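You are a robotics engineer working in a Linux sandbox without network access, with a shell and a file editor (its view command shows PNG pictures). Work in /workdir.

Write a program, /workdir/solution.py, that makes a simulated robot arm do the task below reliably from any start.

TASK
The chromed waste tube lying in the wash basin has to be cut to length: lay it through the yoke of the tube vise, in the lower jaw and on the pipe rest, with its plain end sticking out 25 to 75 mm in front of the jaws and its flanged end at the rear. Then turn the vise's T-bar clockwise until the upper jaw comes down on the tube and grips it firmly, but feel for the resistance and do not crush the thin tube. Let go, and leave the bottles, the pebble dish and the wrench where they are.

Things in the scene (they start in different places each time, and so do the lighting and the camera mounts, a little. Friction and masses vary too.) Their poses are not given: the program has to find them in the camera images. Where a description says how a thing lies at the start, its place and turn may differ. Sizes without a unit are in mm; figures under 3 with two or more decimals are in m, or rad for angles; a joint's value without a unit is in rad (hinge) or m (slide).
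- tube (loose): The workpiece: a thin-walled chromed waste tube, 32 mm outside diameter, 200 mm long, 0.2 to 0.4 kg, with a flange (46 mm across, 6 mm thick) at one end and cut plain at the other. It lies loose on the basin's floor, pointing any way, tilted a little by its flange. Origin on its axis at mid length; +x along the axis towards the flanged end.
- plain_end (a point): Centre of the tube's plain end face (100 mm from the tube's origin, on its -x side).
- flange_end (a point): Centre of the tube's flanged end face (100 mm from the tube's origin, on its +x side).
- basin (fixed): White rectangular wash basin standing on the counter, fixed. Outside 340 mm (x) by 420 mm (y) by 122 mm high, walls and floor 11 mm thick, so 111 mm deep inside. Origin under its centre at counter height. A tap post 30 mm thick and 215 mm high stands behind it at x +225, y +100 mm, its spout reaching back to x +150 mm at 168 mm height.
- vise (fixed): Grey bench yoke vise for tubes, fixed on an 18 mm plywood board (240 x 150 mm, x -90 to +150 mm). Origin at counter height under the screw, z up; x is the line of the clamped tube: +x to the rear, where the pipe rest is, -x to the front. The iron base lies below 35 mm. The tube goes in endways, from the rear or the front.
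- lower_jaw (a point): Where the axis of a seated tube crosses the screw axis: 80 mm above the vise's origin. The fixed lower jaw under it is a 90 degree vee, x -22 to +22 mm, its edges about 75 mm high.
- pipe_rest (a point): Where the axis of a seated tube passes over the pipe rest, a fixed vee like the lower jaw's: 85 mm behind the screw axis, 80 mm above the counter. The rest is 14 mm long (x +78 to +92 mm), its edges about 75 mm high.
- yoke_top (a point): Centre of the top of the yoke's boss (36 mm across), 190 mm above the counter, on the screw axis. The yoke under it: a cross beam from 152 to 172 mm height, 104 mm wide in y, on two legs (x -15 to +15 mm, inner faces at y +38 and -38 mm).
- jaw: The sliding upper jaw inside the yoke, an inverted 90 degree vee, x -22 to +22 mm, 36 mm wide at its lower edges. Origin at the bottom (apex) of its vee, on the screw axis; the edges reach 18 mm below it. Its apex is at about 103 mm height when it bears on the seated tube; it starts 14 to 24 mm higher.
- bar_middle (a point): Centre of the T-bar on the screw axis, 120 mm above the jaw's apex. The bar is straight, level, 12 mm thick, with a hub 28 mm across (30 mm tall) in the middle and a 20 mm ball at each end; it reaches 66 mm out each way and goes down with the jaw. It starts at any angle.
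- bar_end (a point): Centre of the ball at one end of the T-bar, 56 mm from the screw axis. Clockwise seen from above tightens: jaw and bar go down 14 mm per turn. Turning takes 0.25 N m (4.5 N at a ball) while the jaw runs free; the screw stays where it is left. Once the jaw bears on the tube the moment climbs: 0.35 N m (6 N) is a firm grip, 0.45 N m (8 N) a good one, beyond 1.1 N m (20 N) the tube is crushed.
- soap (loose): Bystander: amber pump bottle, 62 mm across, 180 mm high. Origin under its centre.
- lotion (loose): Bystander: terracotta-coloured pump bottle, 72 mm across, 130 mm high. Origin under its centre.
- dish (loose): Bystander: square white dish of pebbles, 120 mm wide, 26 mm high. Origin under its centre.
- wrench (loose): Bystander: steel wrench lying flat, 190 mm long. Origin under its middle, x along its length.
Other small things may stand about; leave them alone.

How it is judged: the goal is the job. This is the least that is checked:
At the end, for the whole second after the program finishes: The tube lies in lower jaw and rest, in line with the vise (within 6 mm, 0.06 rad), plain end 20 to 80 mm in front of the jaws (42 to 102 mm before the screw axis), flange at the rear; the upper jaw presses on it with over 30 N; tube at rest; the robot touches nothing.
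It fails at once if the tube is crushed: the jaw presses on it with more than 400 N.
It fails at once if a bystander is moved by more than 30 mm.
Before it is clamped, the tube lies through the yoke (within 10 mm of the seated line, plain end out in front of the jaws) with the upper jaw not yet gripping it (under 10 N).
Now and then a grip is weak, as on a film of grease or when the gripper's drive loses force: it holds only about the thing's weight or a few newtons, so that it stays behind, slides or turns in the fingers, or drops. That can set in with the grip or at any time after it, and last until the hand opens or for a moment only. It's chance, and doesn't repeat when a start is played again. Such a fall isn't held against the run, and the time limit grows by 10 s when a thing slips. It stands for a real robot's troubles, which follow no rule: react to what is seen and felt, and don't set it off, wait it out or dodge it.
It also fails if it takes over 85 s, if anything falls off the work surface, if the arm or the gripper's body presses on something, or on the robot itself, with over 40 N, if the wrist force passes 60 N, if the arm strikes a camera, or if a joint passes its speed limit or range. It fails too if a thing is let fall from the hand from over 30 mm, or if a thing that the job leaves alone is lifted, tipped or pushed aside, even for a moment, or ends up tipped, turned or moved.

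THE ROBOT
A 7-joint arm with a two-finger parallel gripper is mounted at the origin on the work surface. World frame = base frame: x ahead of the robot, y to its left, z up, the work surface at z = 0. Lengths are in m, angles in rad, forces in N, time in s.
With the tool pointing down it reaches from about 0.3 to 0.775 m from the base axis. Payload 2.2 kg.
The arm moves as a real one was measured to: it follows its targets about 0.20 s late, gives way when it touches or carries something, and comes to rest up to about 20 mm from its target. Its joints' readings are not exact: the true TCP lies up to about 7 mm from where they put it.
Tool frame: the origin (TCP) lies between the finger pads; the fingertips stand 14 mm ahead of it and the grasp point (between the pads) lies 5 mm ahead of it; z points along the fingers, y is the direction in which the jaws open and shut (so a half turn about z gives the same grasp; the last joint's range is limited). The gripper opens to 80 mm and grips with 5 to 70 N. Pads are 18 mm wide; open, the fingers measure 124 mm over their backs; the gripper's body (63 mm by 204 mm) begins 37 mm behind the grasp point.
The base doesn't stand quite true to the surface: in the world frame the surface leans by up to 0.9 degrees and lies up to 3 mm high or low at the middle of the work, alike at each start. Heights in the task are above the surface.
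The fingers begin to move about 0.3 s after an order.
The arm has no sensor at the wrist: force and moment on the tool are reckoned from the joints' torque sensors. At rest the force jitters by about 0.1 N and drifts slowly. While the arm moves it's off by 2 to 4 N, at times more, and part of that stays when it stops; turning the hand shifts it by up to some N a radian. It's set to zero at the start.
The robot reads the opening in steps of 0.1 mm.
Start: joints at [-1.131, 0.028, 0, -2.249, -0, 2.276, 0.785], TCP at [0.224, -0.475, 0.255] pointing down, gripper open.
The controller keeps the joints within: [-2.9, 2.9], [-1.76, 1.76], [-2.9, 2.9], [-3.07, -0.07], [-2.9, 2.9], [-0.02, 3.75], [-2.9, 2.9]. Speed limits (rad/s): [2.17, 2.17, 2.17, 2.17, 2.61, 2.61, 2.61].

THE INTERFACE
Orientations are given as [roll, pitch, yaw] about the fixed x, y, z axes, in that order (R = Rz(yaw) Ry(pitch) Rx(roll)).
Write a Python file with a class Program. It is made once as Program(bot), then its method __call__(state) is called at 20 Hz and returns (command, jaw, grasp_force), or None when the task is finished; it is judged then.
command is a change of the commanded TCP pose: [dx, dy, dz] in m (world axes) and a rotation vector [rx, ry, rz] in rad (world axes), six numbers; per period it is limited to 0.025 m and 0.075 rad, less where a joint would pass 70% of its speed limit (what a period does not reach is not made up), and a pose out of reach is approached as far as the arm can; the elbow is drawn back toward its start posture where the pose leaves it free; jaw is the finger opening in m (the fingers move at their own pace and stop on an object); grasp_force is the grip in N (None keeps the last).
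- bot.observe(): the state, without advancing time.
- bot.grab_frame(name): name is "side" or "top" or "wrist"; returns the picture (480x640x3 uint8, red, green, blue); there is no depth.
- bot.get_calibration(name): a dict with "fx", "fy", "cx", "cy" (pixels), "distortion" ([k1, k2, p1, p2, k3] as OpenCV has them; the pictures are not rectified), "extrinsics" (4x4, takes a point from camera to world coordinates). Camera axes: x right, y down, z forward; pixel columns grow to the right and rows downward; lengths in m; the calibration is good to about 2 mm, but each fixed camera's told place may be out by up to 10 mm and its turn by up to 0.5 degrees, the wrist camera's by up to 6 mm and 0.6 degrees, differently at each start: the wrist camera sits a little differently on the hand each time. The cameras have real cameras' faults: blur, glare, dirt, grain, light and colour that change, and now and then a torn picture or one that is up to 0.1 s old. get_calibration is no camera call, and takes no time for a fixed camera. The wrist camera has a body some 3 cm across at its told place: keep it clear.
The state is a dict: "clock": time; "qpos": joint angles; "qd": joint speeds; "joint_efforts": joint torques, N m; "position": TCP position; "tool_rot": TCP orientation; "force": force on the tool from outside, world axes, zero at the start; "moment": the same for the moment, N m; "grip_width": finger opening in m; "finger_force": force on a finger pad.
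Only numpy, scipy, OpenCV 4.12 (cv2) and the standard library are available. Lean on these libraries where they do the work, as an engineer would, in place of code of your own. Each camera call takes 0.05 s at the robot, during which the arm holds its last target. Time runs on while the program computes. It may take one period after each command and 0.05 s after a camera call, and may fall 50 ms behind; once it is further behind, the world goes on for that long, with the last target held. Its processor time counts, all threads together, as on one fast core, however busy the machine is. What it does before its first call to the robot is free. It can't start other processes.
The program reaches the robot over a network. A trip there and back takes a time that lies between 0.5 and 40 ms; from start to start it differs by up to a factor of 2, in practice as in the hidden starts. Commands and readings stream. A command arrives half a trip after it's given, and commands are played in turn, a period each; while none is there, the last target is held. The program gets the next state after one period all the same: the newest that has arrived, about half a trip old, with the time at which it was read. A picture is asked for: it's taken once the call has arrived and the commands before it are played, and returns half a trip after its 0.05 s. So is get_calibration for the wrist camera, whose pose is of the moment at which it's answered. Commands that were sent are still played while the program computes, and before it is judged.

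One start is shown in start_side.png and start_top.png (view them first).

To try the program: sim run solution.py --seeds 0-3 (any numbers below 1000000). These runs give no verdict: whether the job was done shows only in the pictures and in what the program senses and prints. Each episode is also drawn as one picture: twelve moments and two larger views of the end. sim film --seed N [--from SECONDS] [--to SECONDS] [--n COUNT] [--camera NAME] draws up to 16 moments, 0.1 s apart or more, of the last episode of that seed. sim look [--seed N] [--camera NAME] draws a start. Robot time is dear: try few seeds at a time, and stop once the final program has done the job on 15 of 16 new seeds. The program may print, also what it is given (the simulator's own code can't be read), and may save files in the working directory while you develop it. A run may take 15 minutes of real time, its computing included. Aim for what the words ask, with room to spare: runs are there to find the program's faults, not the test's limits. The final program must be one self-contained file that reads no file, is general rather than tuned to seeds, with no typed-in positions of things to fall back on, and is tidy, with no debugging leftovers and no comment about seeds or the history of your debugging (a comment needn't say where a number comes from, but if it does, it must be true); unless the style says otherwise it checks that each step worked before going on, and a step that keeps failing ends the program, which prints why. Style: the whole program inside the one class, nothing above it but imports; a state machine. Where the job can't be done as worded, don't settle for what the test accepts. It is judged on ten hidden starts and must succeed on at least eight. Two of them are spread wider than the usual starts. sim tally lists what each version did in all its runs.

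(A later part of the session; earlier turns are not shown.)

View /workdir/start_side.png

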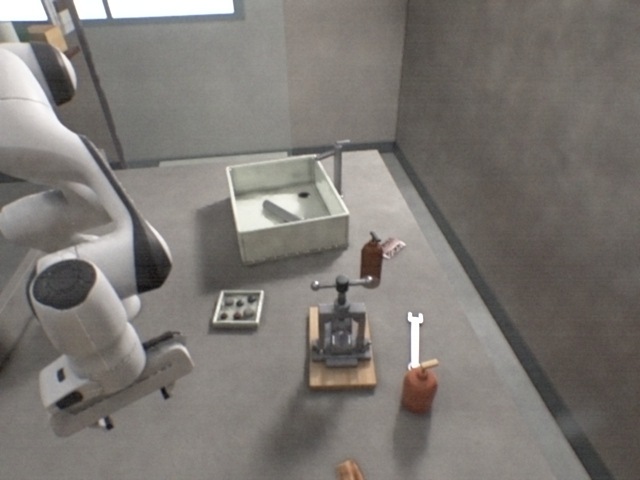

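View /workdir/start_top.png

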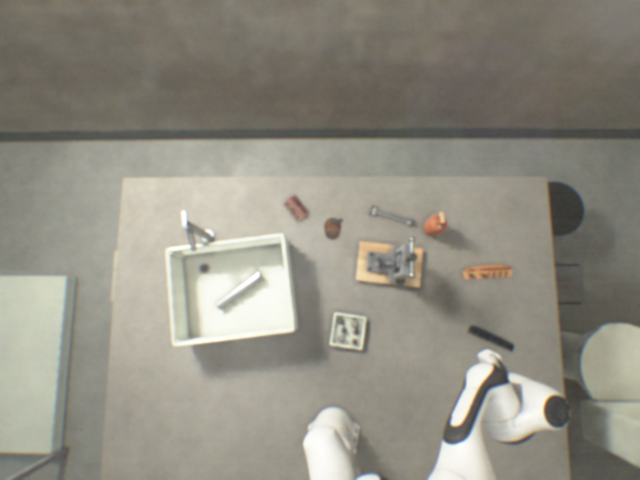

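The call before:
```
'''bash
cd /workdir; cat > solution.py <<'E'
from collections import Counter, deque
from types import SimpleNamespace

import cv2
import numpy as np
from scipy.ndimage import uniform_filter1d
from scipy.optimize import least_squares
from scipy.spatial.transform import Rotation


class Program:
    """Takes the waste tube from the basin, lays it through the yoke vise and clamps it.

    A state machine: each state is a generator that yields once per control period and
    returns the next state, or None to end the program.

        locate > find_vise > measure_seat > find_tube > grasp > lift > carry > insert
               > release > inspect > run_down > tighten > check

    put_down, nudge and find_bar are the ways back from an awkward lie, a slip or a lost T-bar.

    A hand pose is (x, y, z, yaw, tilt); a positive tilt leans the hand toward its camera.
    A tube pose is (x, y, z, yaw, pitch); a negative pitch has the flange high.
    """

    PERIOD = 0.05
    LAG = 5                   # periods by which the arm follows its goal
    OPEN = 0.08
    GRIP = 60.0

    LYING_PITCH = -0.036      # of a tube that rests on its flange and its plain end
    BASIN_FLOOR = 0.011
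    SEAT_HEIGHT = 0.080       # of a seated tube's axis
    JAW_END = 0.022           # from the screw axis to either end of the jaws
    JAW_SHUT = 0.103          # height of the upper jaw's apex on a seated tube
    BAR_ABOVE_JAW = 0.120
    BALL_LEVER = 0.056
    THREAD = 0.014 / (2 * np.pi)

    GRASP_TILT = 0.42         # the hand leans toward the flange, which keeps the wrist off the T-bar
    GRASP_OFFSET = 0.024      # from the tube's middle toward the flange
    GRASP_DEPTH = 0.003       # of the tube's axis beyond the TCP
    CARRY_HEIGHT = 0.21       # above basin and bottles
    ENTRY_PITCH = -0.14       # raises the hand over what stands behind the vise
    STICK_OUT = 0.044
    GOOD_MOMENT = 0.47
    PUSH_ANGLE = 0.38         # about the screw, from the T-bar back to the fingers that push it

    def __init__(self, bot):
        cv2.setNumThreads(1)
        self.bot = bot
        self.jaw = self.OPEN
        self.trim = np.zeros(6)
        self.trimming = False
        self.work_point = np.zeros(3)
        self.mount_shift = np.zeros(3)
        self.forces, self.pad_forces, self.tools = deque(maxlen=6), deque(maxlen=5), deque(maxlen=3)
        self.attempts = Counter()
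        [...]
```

            self.goal = goal
            yield
        return True

    def _leave_bar(self):
        self.angle += 0.3
        self.goal = self._circle_pose(0.05, self.goal[3])
        yield from self._wait(0.5)
        yield from self._move(self.goal + (0, 0, 0.07, 0, 0), speed=0.2)

    # ------------------------------------------------------------------ grasps

    def _holding(self):
        return 0.027 < self.state["grip_width"] < 0.036

    def _empty(self):
        return self.state["grip_width"] < 0.025

    def _firm(self):
        return np.median(self.pad_forces) > 0.5 * self.GRIP

    def _let_go(self):
        self.jaw = self.OPEN
        yield from self._wait(1.2, stop=lambda: self.state["grip_width"] > 0.06)

    def _nominal_hold(self):
        """The tube as it should sit in the fingers, in the upright hand frame (x to the camera, z up the hand)."""
        hold = np.array([0, 0, -self.GRASP_DEPTH, 0, -self.GRASP_TILT])
        hold[:3] -= self.GRASP_OFFSET * self._axis(hold)
        return hold

    def _hand_for(self, tube, hold):
        """The hand pose that puts a tube held as `hold` at the pose `tube`."""
        yaw, tilt = self._wrist_yaw(tube, tube[3] - hold[3]), tube[4] - hold[4]
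        return np.r_[tube[:3] - self._apply(self._frame(0, 0, 0, yaw, tilt), hold[:3]), yaw, tilt]

    def _entry_height(self):
        return self.SEAT_HEIGHT + self.jaw_gap / 2 - 0.001

    def _carry_pose(self, plain_x, height, pitch, aside=0.0):
        """The hand pose for the held tube on the vise's line; `height` is the plain end's, or that between the jaws."""
        plain_end = self._apply(self.seat_frame, (plain_x, aside, height - min(plain_x, 0) * pitch))
        tube = np.r_[plain_end, self.seat[3], self.seat[4] + pitch]
        tube[:3] += 0.1 * self._axis(tube)
        return self._hand_for(tube, self.held)

    def _plan_grasp(self):
        """The leaning grasp if it can be made, else a square one that first moves the tube to where it can."""
        tube, middle = self.tube, np.r_[self.basin[:2], self.BASIN_FLOOR + 0.0195]
        pose = self._hand_for(tube, self._nominal_hold())
        if self._feasible(pose, 0.012):
            lay = self._hand_for(np.r_[middle, self.seat[3], self.LYING_PITCH], self._nominal_hold())
            return SimpleNamespace(pose=pose, final=True, lay=pose if self._in_basin(tube) else lay)
        towards_vise = self._nearest(self.seat[3], tube[3]) - tube[3]
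        turn = np.clip(towards_vise, -1.4, 1.4)
        for margin, along, aside in ((m, a, s) for m in (0.012, 0.004) for a in (0, 0.03, -0.03) for s in (0, 0.016, -0.016)):
            yaw = self._wrist_yaw(tube, tube[3] + turn / 2, np.pi) - turn / 2
            sense = np.cos(yaw - tube[3])
            place = self._apply(self._frame(*tube), (along, aside, self.GRASP_DEPTH))
            pose = np.r_[place, yaw, sense * (tube[4] - self.LYING_PITCH)]
            if self._feasible(pose, margin):
                height = tube[2] if self._in_basin(tube) and abs(pose[4]) < 0.05 else middle[2]
                place = self._apply(self._frame(*middle[:2], height, tube[3] + turn), (along, 0, self.GRASP_DEPTH))
                return SimpleNamespace(pose=pose, final=False, lay=np.r_[place, yaw + turn, 0])
        return None

    def _feasible(self, pose, margin):
        """Whether the hand can come straight down to a pose, clear of things and of the wrist's limits."""
        points = self._apply(self._hand(pose), self.hand_points)
        points = np.concatenate([points + (0, 0, rise) for rise in np.arange(0, 0.2, 0.02)])
        return (self._clearance(points[points[:, 2] < 0.28]) > margin
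                and all(self._within_reach(pose + (0, 0, rise, 0, 0)) for rise in (0, 0.19)))

    @staticmethod
    def _hand_points():
        """Points on the open fingers, the gripper's body, the wrist and its camera, in the tool frame."""
        points = [(x, y, z) for x in (-0.009, 0.009) for y in (-0.056, -0.04, 0.04, 0.056) for z in (0.012, -0.012)]
        points += [(x, y, z) for x in (-0.031, 0, 0.031) for y in np.linspace(-0.102, 0.102, 13) for z in (-0.032, -0.065, -0.098)]
        points += [(0.075 + x, y, -0.079 + z) for x in (-0.017, 0.017) for y in (-0.017, 0.017) for z in (-0.017, 0.017)]
        points += [(r * np.cos(a), r * np.sin(a), z) for a in np.arange(0, 6.2, 0.39)
                   for r, z in ((0.045, -0.11), (0.045, -0.14), (0.055, -0.17), (0.055, -0.21))]
        return np.array(points)

    def _clearance(self, points):
        """Least distance from the points to basin, tap, vise and bottles."""
        basin = (((-170, -210, 0), (-159, 210, 122)), ((159, -210, 0), (170, 210, 122)),
                 ((-170, -210, 0), (170, -199, 122)), ((-170, 199, 0), (170, 210, 122)),
                 ((205, 80, 0), (245, 120, 225)), ((145, 85, 150), (225, 115, 185)))
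        vise = (((-90, -75, 0), (150, 75, 8)), ((-30, -70, 0), (115, 70, 25)), ((78, -20, 0), (92, 20, 70)),
                ((-22, -60, 0), (22, 60, 190)), ((-66, -66, 225), (66, 66, 262)))
        least = self.bottles(points[points[:, 2] < 0.19]).min(initial=1.0)
        for pose, boxes in ((self.basin, basin), (self.seat[:4], vise)):
            local = self._apply(np.linalg.inv(self._frame(*pose)), points)
            for low, high in np.array(boxes) / 1000:
                least = min(least, np.linalg.norm(local - np.clip(local, low, high), axis=1).min())
        return least

    def _within_reach(self, pose):
        """Whether the arm reaches a pose, elbow up, with the wrist away from its limits and from lying straight."""
        target, azimuth = self._hand(pose), np.arctan2(pose[1], pose[0])
        solution = least_squares(lambda q: np.r_[(self._forward(q) - target)[:3].ravel(), q[2]],
                                 (azimuth, 0.4, 0, -2, 0, 2.3, np.pi / 4 + azimuth - pose[3]), method="lm", max_nfev=120)
        q = solution.x
        return solution.cost < 1e-6 and q[3] < -0.5 and abs(q[4]) < 1.1 and q[5] < 2.9 and abs(q[6]) < 2.65

    @staticmethod
    def _forward(q):
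        """The tool frame for given joint angles."""
        tool = np.eye(4)
        for angle, a, d, twist in zip((*q[:6], q[6] - np.pi / 4), (0, 0, 0, 0.0825, -0.0825, 0, 0.088),
                                      (0.333, 0, 0.316, 0, 0.384, 0, 0.2054), (0, -1, 1, 1, -1, 1, 1)):
            c, s, flat = np.cos(angle), np.sin(angle), 1 - abs(twist)
            tool = tool @ np.array([[c, -s, 0, a], [s * flat, c * flat, -twist, -d * twist],
                                    [s * twist, c * twist, flat, d * flat], [0, 0, 0, 1]])
        return tool

    def _in_basin(self, place, margin=0.0):
        local = self._apply(np.linalg.inv(self._frame(*self.basin)), place[:3])
        return bool((np.abs(local[:2]) < np.array([0.159, 0.199]) - margin).all())

    def _in_seat(self, points):
        return self._apply(np.linalg.inv(self.seat_frame), points)

    # ------------------------------------------------------------------ moving the arm

    def _command(self):
        """The step toward the goal, with a trim that is learnt against the arm's sag and friction."""
        if self.trimming:
            limit = np.repeat((0.03, 0.15), 3)
            self.trim = np.clip(self.trim + 0.14 * np.clip(self._miss(self.goals[0]), -limit / 4, limit / 4), -limit, limit)
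        self.goals.append(self._hand(self.goal))
        step = self._difference(self._moved(self.goals[-1], self.trim), self.sent)
        step /= max(1.0, np.linalg.norm(step[:3]) / 0.024, np.linalg.norm(step[3:]) / 0.073)
        self.sent = self._moved(self.sent, step)
        return step

    def _miss(self, frame):
        """From the tool as it is read to a frame, measured at the point of the tool that matters."""
        miss = self._difference(frame, self.tool)
        miss[:3] += (frame[:3, :3] - self.tool[:3, :3]) @ self.work_point
        return miss

    def _move(self, *poses, speed=0.38, exact=False, stop=None):
        """Go through the poses with rounded corners; False if `stop` cut the move short."""
        knots = np.array([self.goal, *poses])
        legs = np.diff(knots, axis=0)
        swing = np.diff(np.arctan2(knots[:, 1], knots[:, 0]))
        lean = np.abs(knots[1:, 4] + knots[:-1, 4]) / 2
        turn = np.maximum(np.abs(legs[:, 3]), np.abs(legs[:, 3] - swing) * (0.9 + lean))
        times = np.maximum(np.linalg.norm(legs[:, :3], axis=1) / speed, np.hypot(turn / 1.35, legs[:, 4] / 0.8))
        times = np.r_[0, np.cumsum(times + 1e-6)] / self.PERIOD
        blend = 7 if speed > 0.1 else 3
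        ticks = np.arange(1 - blend // 2, np.ceil(times[-1]) + blend // 2 + 1)
        path = np.column_stack([np.interp(ticks, times, column) for column in knots.T])
        self.trimming = exact
        for self.goal in uniform_filter1d(path, blend, axis=0, mode="nearest"):
            yield
            if stop and stop():
                self.trimming = False
                return False
        self.goal = knots[-1]
        return True

    def _back_off(self, shift, speed=0.2):
        """Give up pressing and move away from where the hand is."""
        self.trim[:2] = 0
        self.goal = np.r_[self.tool[:3, 3], self.goal[3:]]
        yield from self._move(self.goal + np.r_[shift, 0, 0], speed=speed)

    def _wait(self, seconds, stop=None):
        for _ in range(round(seconds / self.PERIOD)):
            yield
            if stop and stop():
                break

    def _settle(self, tolerance, seconds):
        """Trim until the hand reads within `tolerance` of its goal."""
        self.trimming = True
        yield from self._wait(seconds, stop=lambda: np.linalg.norm(self._miss(self._hand(self.goal))[:3]) < tolerance)
        self.trimming = False

    def _look(self):
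        """A wrist picture, once the arm has come to rest."""
        self.trimming = False
        yield from self._wait(0.4)
        yield from self._wait(0.5, stop=lambda: np.abs(self._difference(self.tools[0], self.tool) * (1, 1, 1, 0.3, 0.3, 0.3)).max() < 0.0003)
        return self._shoot("wrist")

    def _force(self):
        return np.mean(list(self.forces)[-3:], axis=0)

    def _pushed(self, limit, direction=None):
        """A test for the force on the hand having changed by `limit` from what it is now."""
        zero = np.mean(self.forces, axis=0)
        if direction is None:
            return lambda: np.linalg.norm(self._force() - zero) > limit
        return lambda: (self._force() - zero) @ direction > limit

    def _aim(self, point, distance, yaw, tilt):
        """The hand pose from which the wrist camera has a point in the middle of its picture."""
        ahead = self._apply(self._hand((0, 0, 0, yaw, tilt)) @ self.mount, (0, 0, distance))
        return np.r_[np.asarray(point) - ahead, yaw, tilt]

    def _wrist_yaw(self, place, yaw, period=2 * np.pi):
        """The equivalent of `yaw` that keeps the last joint nearest the middle of its range."""
        return self._nearest(yaw, np.arctan2(place[1], place[0]) + np.pi / 4, period)

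    # ------------------------------------------------------------------ finding things

    def _find_bottles(self, view, low, high, cell):
        """A function that gives points' level distance from the reddish things on the counter."""
        flat = cv2.GaussianBlur(self._flatten(view, 0.09, low, high, cell), (0, 0), 1.5)
        redness = (flat[..., 0] - 1.5 * flat[..., 1] + 0.5 * flat[..., 2]) / (flat.sum(-1) + 30)
        clear = (redness < np.median(redness) + 0.04).astype(np.uint8)
        distance = cv2.distanceTransform(clear, cv2.DIST_L2, 3) * cell
        return lambda points: self._sample(distance, (points[None, :, :2] - low) / cell, cv2.BORDER_REPLICATE)

    def _measure_mount(self, view):
        """How far the wrist camera sits from its told place, in the tool frame, from the fingertips it sees."""
        view, edges = self._on_hand(view, self.mount), self._finger_edges(self.state["grip_width"])
        shifts = self._grid((0.009, 0.009, 0.009), 0.001) @ self.mount[:3, :3].T
        start = -self._best_shift(view, edges[::2], shifts)
        return self._fit(view, lambda shift, eye: edges - shift, start, [0.005] * 3, (6, 4, 3))

    def _measure_vise(self, view):
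        """From above: the vise (x, y, z, yaw, pitch, roll), its bar (x, y, z, angle) and the fit's score."""
        low, cell, body = self.board[:2] - 0.18, 0.003, self._vise_edges()
        wood = self._woodiness(self._flatten(view, 0.018, low, low + 0.36, cell))
        _, x, y, yaw = self._find_rectangles(wood, low, cell, (0.24, 0.15), np.radians(2))[0]
        spread = 0.01, 0.01, 0.008, 0.05, 0.008, 0.008
        fits = [self._fit(view, lambda pose, eye: self._apply(self._frame(*pose), body),
                          (x - 0.03 * np.cos(turn), y - 0.03 * np.sin(turn), 0, turn, 0, 0), spread, (10, 6, 4))
                for turn in (yaw, yaw - np.pi)]
        vise = max(fits, key=lambda fit: fit[1])[0]

        def bar_edges(frame, height, angle, eye):
            return self._bar_edges(self._apply(frame, (0, 0, height)), angle, eye)

        def all_edges(p, eye):
            frame = self._frame(*p[:6])
            return np.concatenate([self._apply(frame, body), bar_edges(frame, *p[6:], eye)])

        frame = self._frame(*vise)
        bars = [(height, angle) for height in np.arange(0.223, 0.251, 0.003) for angle in np.arange(0, np.pi, 0.06)]
        scores = self._support(view, np.array([bar_edges(frame, *bar, view.pose[:3, 3]) for bar in bars]))
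        fit, score = self._fit(view, all_edges, np.r_[vise, bars[scores.argmax()]], (*spread, 0.01, 0.1), (8, 5, 3, 2))
        return fit[:6], np.r_[self._apply(self._frame(*fit[:6]), (0, 0, fit[6])), fit[7]], score

    def _measure_basin(self, view):
        """Sharpen the basin's pose with its rim and the edge of its floor."""
        corners = np.array([(1, 1, 1), (-1, 1, 1), (-1, -1, 1), (1, -1, 1), (1, 1, 1)])
        edges = np.concatenate([self._line(corners[i] * size, corners[i + 1] * size, 12) for i in range(4)
                                for size in ((0.17, 0.21, 0.122), (0.159, 0.199, 0.122), (0.159, 0.199, 0.011))])
        starts = [self.basin + (0, 0, 0, turn) for turn in (-0.025, 0, 0.025)]
        for start in starts:
            start[:3] += self._best_shift(view, self._apply(self._frame(*start), edges), self._grid((0.018, 0.018, 0), 0.002))
        start = max(starts, key=lambda pose: self._support(view, self._apply(self._frame(*pose), edges)))
        fit, score = self._fit(view, lambda pose, eye: self._apply(self._frame(*pose), edges), start,
                               (0.005, 0.005, 0.004, 0.02), (5, 3))
        if score > 0.3:
            self.basin = fit

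    def _search_tube(self, view, spot, level):
        """The tube somewhere about a spot, and its score."""
        low, cell, height = spot - 0.24, 0.003, self.BASIN_FLOOR + 0.0195
        flat = self._flatten(view, height, low, low + 0.48, cell)
        found = self._find_rectangles(flat, low, cell, (0.2, 0.033), np.radians(3), count=5, filled=True)
        guesses = [np.array([x, y, height, yaw + turn, self.LYING_PITCH]) for _, x, y, yaw in found for turn in (0, -np.pi)]
        return self._match_tube(view, guesses, 0.02, 0.027, level)

    def _match_tube(self, view, guesses, along, across, level):
        """The best tube pose near any of the guesses; unless `level`, either end may lie high."""
        eye = view.pose[:3, 3]
        step = np.linalg.norm(guesses[0][:3] - eye) / 200

        def best(tubes, extent, count):
            ranked = []
            for tube in tubes:
                shifts = self._apply(self._frame(0, 0, 0, tube[3]), self._grid(extent, step))
                scores = self._tube_score(view, tube, shifts[:, None, None])
                ranked.append((scores.max(), tube + np.r_[shifts[scores.argmax()], 0, 0]))
            return [tube for _, tube in sorted(ranked, key=lambda entry: -entry[0])[:count]]

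        def raised(tube, heights):
            ends = tube[:3] + np.outer((-0.1, 0.1), self._axis(tube))
            ends = eye + (ends - eye) * ((heights - eye[2]) / (ends[:, 2] - eye[2]))[:, None]
            x, y, z = ends[1] - ends[0]
            return np.r_[ends.mean(0), np.arctan2(y, x), -np.arctan2(z, np.hypot(x, y))]

        tubes = best(guesses, (along, across, 0), 3)
        if not level:
            tubes = best([raised(tube, np.array(heights)) for tube in tubes[:2] for heights in
                          ((a, b) for a in (0.016, 0.035, 0.06, 0.085) for b in (0.023, 0.042, 0.065, 0.09))]
                         + tubes, (0.012, 0.002, 0), 3)
        tubes = best([tube + (0, 0, rise, turn, 0) for tube in tubes for turn in (-0.025, 0, 0.025) for rise in (-0.005, 0, 0.005)],
                     (0.004, 0.004, 0), 3)
        spread = (0.01, 0.01, 0.005, 0.1, 0.012) if level else (0.01, 0.01, 0.012, 0.1, 0.1)
        tubes = [self._fit(view, self._tube_edges, tube, spread, (4, 3, 2))[0] for tube in tubes]
        return max(((tube, self._tube_score(view, tube)) for tube in tubes), key=lambda fit: fit[1])

    def _tube_score(self, view, tube, shifts=0):
        """Support for flanks, ends and lengthwise shading; a shadow has the flanks but not the rest."""
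        eye = view.pose[:3, 3]
        edges = self._tube_edges(tube, eye)
        streaks = np.concatenate([line for radius in (0.003, 0.008, 0.012) for line in
                                  self._flanks(tube[:3], self._axis(tube), radius, -0.09, 0.08, eye, 3)])
        parts = (0.3, edges[:48:2]), (0.2, edges[48:58]), (0.3, edges[58:]), (0.2, streaks)
        return sum(weight * self._support(view, part + shifts) for weight, part in parts)

    def _measure_held(self, view):
        """The tube in the upright hand frame, from the flange right under the camera, and the fit's score."""
        camera = self._hand(np.zeros(5)) @ self.mount
        camera[:3, 3] += self.mount_shift * (1, -1, -1)
        view, nominal = self._on_hand(view, camera), self._nominal_hold()
        frame, eye = self._frame(0, 0, 0, 0, nominal[4]), camera[:3, 3]
        ring = self._flange_edges(nominal, eye, 0.05)[:60:2]
        shift = self._best_shift(view, ring, self._apply(frame, self._grid((0.018, 0.002, 0.014), 0.0006)))
        fits = []
        for turn in (-0.12, -0.06, 0, 0.06):
            start = nominal + (0, 0, 0, 0, turn)
            start[:3] += shift + 0.1 * (self._axis(nominal) - self._axis(start))
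            fits.append(self._fit(view, lambda tube, eye: self._flange_edges(tube, eye, 0.05), start,
                                  (0.005, 0.003, 0.005, 0.02, 0.05), (12, 7, 4, 3)))
        return max(fits, key=lambda fit: fit[1])

    def _measure_lie(self, view):
        """How the released tube lies in the vise, seen from behind."""
        eye, starts = view.pose[:3, 3], []
        for pitch in (0, 0.08, 0.16, 0.24):
            tube = np.r_[self._apply(self.seat_frame, (0.085, 0, self.SEAT_HEIGHT)), self.seat[3], self.seat[4] + pitch]
            shifts = self._apply(self._frame(0, 0, 0, *tube[3:]), self._grid((0.06, 0.004, 0.002), 0.001) - (0.02, 0, 0))
            tube[:3] += self._best_shift(view, self._flange_edges(tube, eye, 0.08)[::2], shifts)
            starts.append(tube)
        fits = [self._fit(view, lambda tube, eye: self._flange_edges(tube, eye, 0.08), tube,
                          (0.004, 0.004, 0.003, 0.02, 0.02), (4, 3, 2)) for tube in starts]
        tube, score = max(fits, key=lambda fit: fit[1])
        plain, flange = self._in_seat(tube[:3] + np.outer((-0.1, 0.1), self._axis(tube)))
        over_rest = plain + (flange - plain) * (0.085 - plain[0]) / (flange[0] - plain[0])
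        stick_out = -self.JAW_END - plain[0]
        entered = score > 0.35 and plain[0] < self.JAW_END and np.hypot(over_rest[1], over_rest[2] - self.SEAT_HEIGHT) < 0.006
        seated = entered and 0.030 < stick_out < 0.070 and np.abs(flange - plain)[1:].max() < 0.05 * 0.2
        return SimpleNamespace(entered=entered, seated=seated, stick_out=stick_out, flange=flange)

    # ------------------------------------------------------------------ edge models
    # A model is an array [..., n, 2, 3] of short straight pieces of edge; lines are given in mm.

    def _mirrored(self, lines, aside=0.0):
        edges = np.concatenate([self._line(*line) for line in lines]) / 1000 + (0, aside, 0)
        return np.concatenate([edges, edges * (1, -1, 1)])

    def _finger_edges(self, width):
        """Edges of the dark fingertips as they show in the wrist camera, in the tool frame."""
        return self._mirrored((((9, 1, 9.5), (9, 8.5, 9.5), 10), ((9, 9.1, 8.5), (9, 9.1, -3.5), 8),
                               ((8, 0, 9.5), (4, 0, 9.5), 3), ((7, 8.3, -4.8), (-4, 7.3, -6.7), 5)), width / 2)

    def _vise_edges(self):
        """Edges of board, base and yoke that show from above, in the vise frame."""
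        return self._mirrored((((150, 0, 18), (150, 72, 18), 8), ((146, 75, 18), (40, 75, 18), 14),
                               ((115, 0, 30), (115, 33, 30), 5), ((112, 36, 30), (45, 36, 30), 9),
                               ((28, 42, 35), (28, 66, 35), 3), ((15, 51.5, 171), (-15, 51.5, 171), 5),
                               ((-15, 24, 171), (-15, 50, 171), 5), ((15, 0, 155), (15, 36, 155), 5)))

    def _jaw_edges(self, vise):
        """Edges that show from behind, for the vise (x, y, z, yaw, pitch, roll, height of the upper jaw)."""
        fixed = self._mirrored((((150, 0, 0), (150, 72, 0), 6), ((150, 0, 18), (150, 72, 18), 6),
                                ((146, 75, 18), (40, 75, 18), 14), ((115, 0, 18), (115, 33, 18), 4),
                                ((112, 36, 30), (45, 36, 30), 9), ((-15, 38, 85), (-15, 38, 125), 6),
                                ((15, 52, 85), (15, 52, 140), 6), ((-22, 1, 58.4), (-22, 17, 74.4), 8),
                                ((78, 3, 60.4), (78, 17, 74.4), 4), ((92, 2, 59.4), (92, 17, 74.4), 4)))
        upper = self._mirrored((((22, 1, -1), (22, 17, -17), 8),)) + (0, 0, vise[6])
        return self._apply(self._frame(*vise[:6]), np.concatenate([fixed, upper]))

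    def _bar_edges(self, centre, angle, eye):
        """Outline of the T-bar with its hub and balls."""
        axis, up = np.array([np.cos(angle), np.sin(angle), 0]), np.array([0.0, 0, 1])
        edges = [self._rim(centre + 0.015 * up, up, 0.014, eye, 8)]
        for way in (axis, -axis):
            ball = centre + self.BALL_LEVER * way
            outward, side, _ = self._facing(ball, (ball - eye) / np.linalg.norm(ball - eye), ball + way)
            edges += [*self._flanks(centre, way, 0.006, 0.02, 0.045, eye, 5), self._arc(ball, outward, side, 0.010, 2.2, 12)]
        return np.concatenate(edges)

    def _tube_edges(self, tube, eye):
        """Outline of the whole tube: 48 pieces of flank, 10 of the plain end, then the flange."""
        centre, axis = tube[:3], self._axis(tube)
        return np.concatenate([*self._flanks(centre, axis, 0.016, -0.097, 0.088, eye, 24),
                               self._rim(centre - 0.100 * axis, -axis, 0.016, eye, 10),
                               self._rim(centre + 0.100 * axis, axis, 0.023, eye, 14),
                               self._rim(centre + 0.094 * axis, -axis, 0.023, eye, 14)[[0, 1, 2, -3, -2, -1]],
                               *self._flanks(centre, axis, 0.023, 0.094, 0.100, eye, 2)])

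    def _flange_edges(self, tube, eye, flank_end):
        """The tube seen from behind: 60 pieces of bore and flange face, the flange's back, and the flanks."""
        centre, axis = tube[:3], self._axis(tube)
        toward, side, _ = self._facing(centre, axis, eye)
        return np.concatenate([self._arc(centre + 0.0997 * axis, toward, side, 0.0135, np.pi, 30),
                               self._arc(centre + 0.0995 * axis, -toward, side, 0.0228, 2.0, 30),
                               self._arc(centre + 0.0945 * axis, toward, side, 0.0228, 0.8, 10),
                               *self._flanks(centre, axis, 0.016, -0.005, flank_end, eye, 14)])

    @staticmethod
    def _line(a, b, count):
        points = np.asarray(a) + np.arange(count + 1)[:, None] / count * np.subtract(b, a)
        return np.stack([points[:-1], points[1:]], 1)

    @staticmethod
    def _arc(centre, middle, side, radius, half_angle, count):
        angles = (np.arange(count + 1)[:, None] * 2 / count - 1) * half_angle
        points = centre + radius * (np.cos(angles) * middle + np.sin(angles) * side)
        return np.stack([points[:-1], points[1:]], 1)

    @staticmethod
    def _facing(centre, axis, eye):
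        """Unit vectors across an axis, toward the eye and sideways, and the eye's distance from the axis."""
        toward = eye - centre - ((eye - centre) @ axis) * axis
        distance = np.linalg.norm(toward)
        return toward / distance, np.cross(axis, toward / distance), distance

    def _flanks(self, centre, axis, radius, start, end, eye, count):
        """The two straight outlines of a cylinder."""
        toward, side, distance = self._facing(centre, axis, eye)
        cos = min(radius / distance, 0.99)
        line = self._line(centre + start * axis, centre + end * axis, count) + radius * cos * toward
        return [line + sign * radius * np.sqrt(1 - cos * cos) * side for sign in (-1, 1)]

    def _rim(self, centre, outward, radius, eye, count):
        """The half of a cylinder's end circle that is part of its outline."""
        toward, side, _ = self._facing(centre, outward, eye)
        return self._arc(centre, -toward if (eye - centre) @ outward > 0 else toward, side, radius, 1.3, count)

    # ------------------------------------------------------------------ matching models to pictures

    def _trace(self, view, edges):
        """Pixel, unit normal and visibility of each piece of edge."""
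        ends = self._project(view, edges)
        a, b = ends[..., 0, :], ends[..., 1, :]
        pixel, along = (a + b) / 2, b - a
        normal = along[..., ::-1] * (1, -1) / (np.hypot(along[..., :1], along[..., 1:]) + 1e-9)
        return pixel, normal, self._sample(view.visible, pixel) > 0.5

    def _support(self, view, edges):
        """How well the picture's edges agree with the visible part of a model, up to 1."""
        pixel, normal, seen = self._trace(view, edges)
        field, nx, ny = self._sample(view.field, pixel), normal[..., 0], normal[..., 1]
        agree = field[..., 0] * (nx * nx - ny * ny) + field[..., 1] * 2 * nx * ny
        return (agree * seen).sum(-1) / np.maximum(seen.sum(-1), 0.6 * seen.shape[-1])

    def _best_shift(self, view, edges, shifts):
        return shifts[self._support(view, edges + shifts[:, None, None]).argmax()]

    def _nearest_edges(self, view, edges, reach):
        """Where the picture has an edge within `reach` pixels across each piece, and how sure that is."""
        pixel, normal, seen = self._trace(view, edges)
        steps = np.arange(-reach - 2, reach + 3)
        line = pixel[:, None] + steps[:, None] * normal[:, None]
        along = 1.5 * normal[:, None, ::-1] * (1, -1)
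        profile = sum(self._sample(view.image, line + k * along, cv2.BORDER_REPLICATE) for k in (-1, 0, 1))
        slope = np.linalg.norm(profile[:, 2:] - profile[:, :-2], axis=-1) / 6
        left, middle, right = slope[:, :-2], slope[:, 1:-1], slope[:, 2:]
        peaks = np.sqrt(middle) * (middle >= left) * (middle > right) * np.exp(-(steps[2:-2] / reach) ** 2)
        best = np.arange(len(pixel)), peaks.argmax(1)
        a, b, c, found = left[best], middle[best], right[best], seen * (peaks[best] > 0)
        offset = steps[2:-2][best[1]] + found * 0.5 * (a - c) / np.minimum(a - 2 * b + c, -1e-6)
        return pixel + offset[:, None] * normal, normal, found * b * b / (b * b + 6)

    def _fit(self, view, model, start, spread, reaches):
        """Robust fit of model(x, eye) to the picture's edges, x within about `spread` of `start`; also its score."""
        start, spread, eye = np.array(start, float), np.array(spread), view.pose[:3, 3]
        scaled = np.zeros(len(start))
        for reach in reaches:
            pixel, normal, weight = self._nearest_edges(view, model(start + scaled * spread, eye), reach)

            def misses(u):
                miss = ((self._project(view, model(start + u * spread, eye)).mean(1) - pixel) * normal).sum(1)
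                return np.r_[0.4 * weight * miss / (1 + (miss / (0.3 * reach)) ** 2) ** 0.35, u]

            scaled = least_squares(misses, scaled, method="lm", xtol=1e-2, ftol=1e-2, max_nfev=40).x
        fit = start + scaled * spread
        return fit, float(self._support(view, model(fit, eye)))

    def _find_rectangles(self, flat, low, cell, size, step, count=1, filled=False):
        """The best few distinct (score, x, y, yaw) of a rectangle in a flattened picture.

        A `filled` rectangle also has lengthwise streaks inside it.
        """
        half = int(np.hypot(*size) / 2 / cell) + 2
        field = cv2.copyMakeBorder(self._edge_field(flat), half, half, half, half, cv2.BORDER_CONSTANT)
        corners = np.array([(1, 1), (-1, 1), (-1, -1), (1, -1), (1, 1)]) * size / 2 / cell
        found = []
        for yaw in np.arange(0, np.pi, step):
            template = np.zeros((2 * half + 1, 2 * half + 1, 2), np.float32)
            points = np.round((corners @ self._frame(0, 0, 0, yaw)[:2, :2].T + half) * 16).astype(np.int32)
            lengthwise = -np.array([np.cos(2 * yaw), np.sin(2 * yaw)])
            if filled:
                cv2.fillConvexPoly(template, points, tuple(0.2 * lengthwise), shift=4)
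            for i, sign in enumerate((1, -1, 1, -1)):
                cv2.line(template, points[i], points[i + 1], tuple(sign * lengthwise), shift=4)
            scores = cv2.matchTemplate(field, template, cv2.TM_CCORR) / np.linalg.norm(template, axis=2).sum()
            for _ in range(count):
                _, score, _, place = cv2.minMaxLoc(scores)
                found.append((score, *(np.array(place) * cell + low), yaw))
                cv2.circle(scores, place, half, -1.0, -1)
        distinct = []
        for entry in sorted(found, reverse=True):
            if len(distinct) < count and all(np.hypot(entry[1] - x, entry[2] - y) > 0.04 for _, x, y, _ in distinct):
                distinct.append(entry)
        return distinct

    # ------------------------------------------------------------------ pictures

    def _shoot(self, name):
        """A picture with its camera; the median of three removes tears and some of the grain."""
        a, b, c = (self.bot.grab_frame(name) for _ in range(3))
        picture = np.maximum(np.minimum(a, b), np.minimum(np.maximum(a, b), c))
        return self._view(picture, self.bot.get_calibration(name), name == "wrist")

    def _view(self, picture, calibration, on_wrist):
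        fx, fy, cx, cy = (calibration[key] for key in ("fx", "fy", "cx", "cy"))
        matrix = np.array([[fx, 0, cx], [0, fy, cy], [0, 0, 1]])
        image = cv2.undistort(picture, matrix, np.asarray(calibration["distortion"], float))
        image = cv2.GaussianBlur(image.astype(np.float32), (0, 0), 0.9)
        view = SimpleNamespace(image=image, field=self._edge_field(image), matrix=matrix)
        view = self._on_hand(view, np.array(calibration["extrinsics"], float))
        if on_wrist:
            view.pose[:3, 3] += view.pose[:3, :3] @ self.mount[:3, :3].T @ self.mount_shift
            in_tool = self._on_hand(view, self.mount)
            for side in (-1, 1):
                finger = np.array([(x, side * (self.state["grip_width"] / 2 + y), z) for x in (-0.011, 0.011)
                                   for y, z in ((-0.001, 0.011), (0.017, 0.011), (-0.001, -0.03), (0.03, -0.03))])
                outline = self._project(in_tool, finger - self.mount_shift).astype(np.int32)
                cv2.fillConvexPoly(view.visible, cv2.convexHull(outline), 0)
        return view

    @staticmethod
    def _on_hand(view, pose):
        """The same picture with its camera at another pose and nothing but its border masked."""
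        visible = np.zeros(view.image.shape[:2], np.float32)
        visible[5:-5, 5:-5] = 1
        return SimpleNamespace(**{**vars(view), "pose": pose, "visible": visible})

    def _flatten(self, view, height, low, high, cell):
        """The picture as seen straight from above, for things at the given height."""
        x, y = np.meshgrid(np.arange(low[0], high[0], cell), np.arange(low[1], high[1], cell))
        pixels = self._project(view, np.dstack([x, y, np.full_like(x, height)]))
        return self._sample(view.image, pixels, cv2.BORDER_REPLICATE)

    @staticmethod
    def _woodiness(image):
        return 400 * (image[..., 0] - image[..., 2]) / (image.sum(-1) + 30)

    @staticmethod
    def _edge_field(image):
        """Per pixel the gradient's doubled angle as a vector: length near 1 on an edge, near 0 off it."""
        gx, gy = (cv2.Sobel(image, -1, i, 1 - i).reshape(*image.shape[:2], -1) for i in (1, 0))
        xx, yy, xy = (np.einsum("ijk,ijk->ij", p, q) for p, q in ((gx, gx), (gy, gy), (gx, gy)))
        scale = xx + yy + 12 * np.median((xx + yy)[::4, ::4]) + 100
        return np.dstack([(xx - yy) / scale, 2 * xy / scale])

    @staticmethod
    def _project(view, points):
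        rays = (points.reshape(-1, 3) - view.pose[:3, 3]) @ (view.pose[:3, :3] @ view.matrix.T)
        return (rays[:, :2] / np.maximum(rays[:, 2:], 1e-3)).reshape(*points.shape[:-1], 2)

    @staticmethod
    def _sample(image, pixels, border=cv2.BORDER_CONSTANT):
        grid = pixels.reshape(-1, pixels.shape[-2], 2).astype(np.float32)
        values = cv2.remap(image, grid, None, cv2.INTER_LINEAR, borderMode=border)
        return values.reshape(pixels.shape[:-1] + image.shape[2:])

    # ------------------------------------------------------------------ geometry

    @staticmethod
    def _frame(x, y, z, yaw, pitch=0.0, roll=0.0):
        frame = np.eye(4)
        frame[:3, :3] = Rotation.from_euler("xyz", (roll, pitch, yaw)).as_matrix()
        frame[:3, 3] = x, y, z
        return frame

    def _hand(self, pose):
        return self._frame(*pose, np.pi)

    @staticmethod
    def _apply(frame, points):
        return np.asarray(points) @ frame[:3, :3].T + frame[:3, 3]

    @staticmethod
    def _axis(tube):
        return np.array([np.cos(tube[3]) * np.cos(tube[4]), np.sin(tube[3]) * np.cos(tube[4]), -np.sin(tube[4])])

    @staticmethod
    def _difference(a, b):
        """Shift and rotation vector, in world axes, that take frame b to frame a."""
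        return np.r_[a[:3, 3] - b[:3, 3], Rotation.from_matrix(a[:3, :3] @ b[:3, :3].T).as_rotvec()]

    @staticmethod
    def _moved(frame, step):
        moved = frame.copy()
        moved[:3, 3] += step[:3]
        moved[:3, :3] = Rotation.from_rotvec(step[3:]).as_matrix() @ frame[:3, :3]
        return moved

    @staticmethod
    def _nearest(angle, to, period=2 * np.pi):
        return to + (angle - to + period / 2) % period - period / 2

    @staticmethod
    def _grid(extents, step):
        """Points a step apart that fill a box of the given half sizes about the origin."""
        axes = [np.arange(-round(extent / step), round(extent / step) + 1) * step for extent in extents]
        return np.stack(np.meshgrid(*axes), -1).reshape(-1, 3)
E
sed -i 's/self.goal\[4 - 1\]/self.goal[3]/' solution.py
cd dev; cat > t8.py <<'E'
import sys; sys.path.insert(0,'..')
from u import *; from solution import Program; import time
ims=[]
for i in range(4):
    P=Program(None); d=load('r',i); S={s['name']:s for s in d['shots']}; P.mount=d['mount']
    def V(k): P.state=S[k]['st']; return P._view(S[k]['im'],S[k]['c'],True)
    def T(n,f):
        t=time.process_time(); r=f(); print(i,n,r,'%.2fs'%(time.process_time()-t)); return r
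    top=P._view(d['shots'][0]['im'],d['shots'][0]['c'],False); low,high=np.array([.2,-.75]),np.array([.9,.75])
    b=P._find_rectangles(P._flatten(top,.122,low,high,.005),low,.005,(.34,.42),np.radians(3))[0]; P.basin=np.array([b[1],b[2],0,P._nearest(b[3],.5,np.pi)]); P.bottles=P._find_bottles(top,low,high,.005)
    P.mount_shift=T('mount',lambda:P._measure_mount(V('vA')))[0]; P.board=d['vise'][:3]+(0,.03,0)
    vise=T('vise',lambda:P._measure_vise(V('vA')))[0]
    v=V('vC'); start=np.r_[vise[:4],0,0,.12]; start[:3]+=P._best_shift(v,P._jaw_edges(start)[::2],P._grid([.0135]*3,.0015))
    f=T('seat',lambda:P._fit(v,lambda x,e:P._jaw_edges(x),start,(0.01, 0.01, 0.01, 0.05, 0.015, 0.015, 0.005), (6, 4, 3, 2)))[0]; P.seat=f[:6]; P.seat_frame=P._frame(*f[:6])
    v=V('bA'); print(P.basin); T('basin',lambda:(P._measure_basin(v),P.basin)[1])
    t=T('search',lambda:P._search_tube(v,P.basin[:2],True))[0]; T('search free',lambda:P._search_tube(v,P.basin[:2],False)); ims.append(draw(P,v,P._tube_edges(t,v.pose[:3,3]),sc=1))
    v=V('bB'); P.tube=T('match',lambda:P._match_tube(v,[t],.014,.014,True))[0];T('match free',lambda:P._match_tube(v,[t],.014,.014,False)); ims.append(draw(P,v,P._tube_edges(P.tube,v.pose[:3,3]),sc=1))
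    T('plan',P._plan_grasp); print(P._nominal_hold())
    for k in ('held1','held2'): T(k,lambda:P._measure_held(V(k)))
    if 'tC' in S: T('lie',lambda:P._measure_lie(V('tC')))
mont(ims,4,sc=.75)
E
python3 t8.py
```

View /workdir/m.png

```text
0 mount (array([ 0.0038, -0.0022,  0.0008]), 0.8327343641024616) 0.12s
0 vise (array([ 0.5919, -0.2316, -0.0027,  1.2798,  0.0064,  0.0016]), array([ 0.5927, -0.2302,  0.2375,  0.5629]), 0.7487374350257114) 0.67s
0 seat (array([ 0.5977, -0.2261,  0.0006,  1.2833,  0.0051, -0.0102,  0.1182]), 0.6786775734368172) 0.08s
[0.55 0.32 0.   0.  ]
0 basin [ 0.5531  0.31    0.0007 -0.0261] 0.10s
0 search (array([ 0.5533,  0.3592,  0.0359, -3.1432, -0.0356]), np.float64(0.7796464389816968)) 0.33s
0 search free (array([ 0.5531,  0.3592,  0.0362, -3.142 , -0.0231]), np.float64(0.7825753305667539)) 0.32s
0 match (array([ 0.5511,  0.3611,  0.0371, -3.1354, -0.0291]), np.float64(0.8783793389725161)) 0.07s
0 match free (array([ 0.5511,  0.3612,  0.0359, -3.136 , -0.0128]), np.float64(0.8822312308622136)) 0.10s
0 plan namespace(pose=array([0.5512, 0.3611, 0.0401, 3.1478, 0.0069]), final=False, lay=array([0.5531, 0.31  , 0.0401, 1.7478, 0.    ])) 0.01s
[-0.0219  0.     -0.0128  0.     -0.42  ]
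0 held1 (array([-0.0123, -0.0001, -0.007 ,  0.0085, -0.4226]), 0.7980207767385687) 0.49s
0 held2 (array([-0.0122,  0.0001, -0.0072,  0.009 , -0.4259]), 0.8674253266032474) 0.49s
0 lie namespace(entered=np.True_, seated=np.True_, stick_out=np.float64(0.04005545307522481), flange=array([0.1379, 0.0008, 0.0827])) 0.61s
1 mount (array([-0.0004, -0.0004,  0.0016]), 0.7653170638952068) 0.07s
1 vise (array([ 0.5256, -0.3234, -0.0065,  1.5956,  0.0081,  0.0021]), array([ 0.526 , -0.3214,  0.2352,  2.7984]), 0.7396990047342474) 0.68s
1 seat (array([ 0.5331, -0.3129, -0.0014,  1.5992,  0.0051, -0.0077,  0.122 ]), 0.6955440325642674) 0.09s
[ 0.525   0.29    0.     -0.0524]
1 basin [ 0.5377  0.2895  0.0003 -0.0809] 0.09s
1 search (array([ 0.5445,  0.2559,  0.0347,  0.027 , -0.0362]), np.float64(0.7074520374250401)) 0.30s
1 search free (array([ 0.5443,  0.2559,  0.0349,  0.0301, -0.0497]), np.float64(0.7023321284756667)) 0.33s
1 match (array([ 0.5448,  0.2576,  0.0323,  0.0343, -0.042 ]), np.float64(0.794234052912524)) 0.06s
1 match free (array([ 0.5448,  0.2576,  0.0332,  0.0338, -0.0555]), np.float64(0.8048962066590338)) 0.11s
1 plan namespace(pose=array([ 0.5447,  0.2576,  0.0353,  0.0343, -0.006 ]), final=False, lay=array([0.5377, 0.2895, 0.0353, 1.4343, 0.    ])) 0.01s
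[-0.0219  0.     -0.0128  0.     -0.42  ]
1 held1 (array([-0.022 , -0.0001, -0.0113,  0.004 , -0.4462]), 0.793807070621568) 0.50s
1 held2 (array([-0.0218,  0.    , -0.0117,  0.0033, -0.4536]), 0.8140124255275787) 0.46s
2 mount (array([ 0.0028,  0.0039, -0.0001]), 0.8717691409206914) 0.08s
2 vise (array([ 0.539 , -0.2445, -0.0064,  1.7975,  0.0061, -0.0009]), array([ 0.5385, -0.2431,  0.2388,  0.3162]), 0.701153486284374) 0.68s
2 seat (array([ 0.545 , -0.2312,  0.    ,  1.8103,  0.0078, -0.0145,  0.1236]), 0.7864531359961205) 0.08s
[ 0.53    0.39    0.     -0.0524]
2 basin [ 0.5429  0.3717  0.0007 -0.0754] 0.10s
2 search (array([ 0.5416,  0.3239,  0.0312,  0.1605, -0.0361]), np.float64(0.5048716627200769)) 0.32s
2 search free (array([ 0.5413,  0.3243,  0.0324,  0.1615, -0.0399]), np.float64(0.5147439596095771)) 0.32s
2 match (array([ 0.5406,  0.3263,  0.0335,  0.1692, -0.0415]), np.float64(0.7550680682763214)) 0.07s
2 match free (array([ 0.5407,  0.3262,  0.0347,  0.1676, -0.0575]), np.float64(0.7729329920535807)) 0.10s
2 plan namespace(pose=array([0.5653, 0.3305, 0.0373, 0.1692, 0.3785]), final=True, lay=array([0.5653, 0.3305, 0.0373, 0.1692, 0.3785])) 0.01s
[-0.0219  0.     -0.0128  0.     -0.42  ]
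2 held1 (array([-0.0222,  0.0001, -0.0104,  0.0021, -0.4527]), 0.8268770054380045) 0.48s
2 held2 (array([-0.0222,  0.0002, -0.0099,  0.0027, -0.4486]), 0.7742456658706404) 0.47s
2 lie namespace(entered=np.True_, seated=np.True_, stick_out=np.float64(0.05276782181905861), flange=array([0.1252, 0.0005, 0.0827])) 0.62s
3 mount (array([ 0.0047, -0.0006, -0.001 ]), 0.8185837835770078) 0.08s
3 vise (array([ 0.4616, -0.258 , -0.0059,  1.314 , -0.0004,  0.0002]), array([ 0.4616, -0.2581,  0.2378,  2.5028]), 0.7554966833753218) 0.69s
3 seat (array([ 0.4674, -0.2509, -0.0021,  1.3229,  0.0004, -0.0178,  0.1223]), 0.7630537337208092) 0.08s
[ 0.54    0.305   0.     -0.2094]
3 basin [ 0.5473  0.2961  0.0001 -0.2362] 0.09s
3 search (array([ 0.5336,  0.3218,  0.0338, -2.3995, -0.0353]), np.float64(0.5249182311239978)) 0.29s
3 search free (array([ 0.535 ,  0.3209,  0.0326, -2.4269, -0.0683]), np.float64(0.6063198631258859)) 0.33s
3 match (array([ 0.5295,  0.3234,  0.0354, -2.4152, -0.0334]), np.float64(0.7193562355338068)) 0.06s
3 match free (array([ 0.5296,  0.3235,  0.0344, -2.4157, -0.0231]), np.float64(0.7286079122557129)) 0.10s
3 plan namespace(pose=array([ 0.5296,  0.3234,  0.0384,  0.7264, -0.0026]), final=False, lay=array([ 0.5473,  0.2961,  0.0384, -0.6736,  0.    ])) 0.01s
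[-0.0219  0.     -0.0128  0.     -0.42  ]
3 held1 (array([-0.0128, -0.0003, -0.0093,  0.025 , -0.421 ]), 0.7787230106086428) 0.51s
3 held2 (array([-0.0126,  0.    , -0.0101,  0.0227, -0.4289]), 0.7151144419422241) 0.46s
3 lie namespace(entered=np.True_, seated=np.True_, stick_out=np.float64(0.040779165562487), flange=array([0.1372, 0.0012, 0.0835])) 0.62s
```

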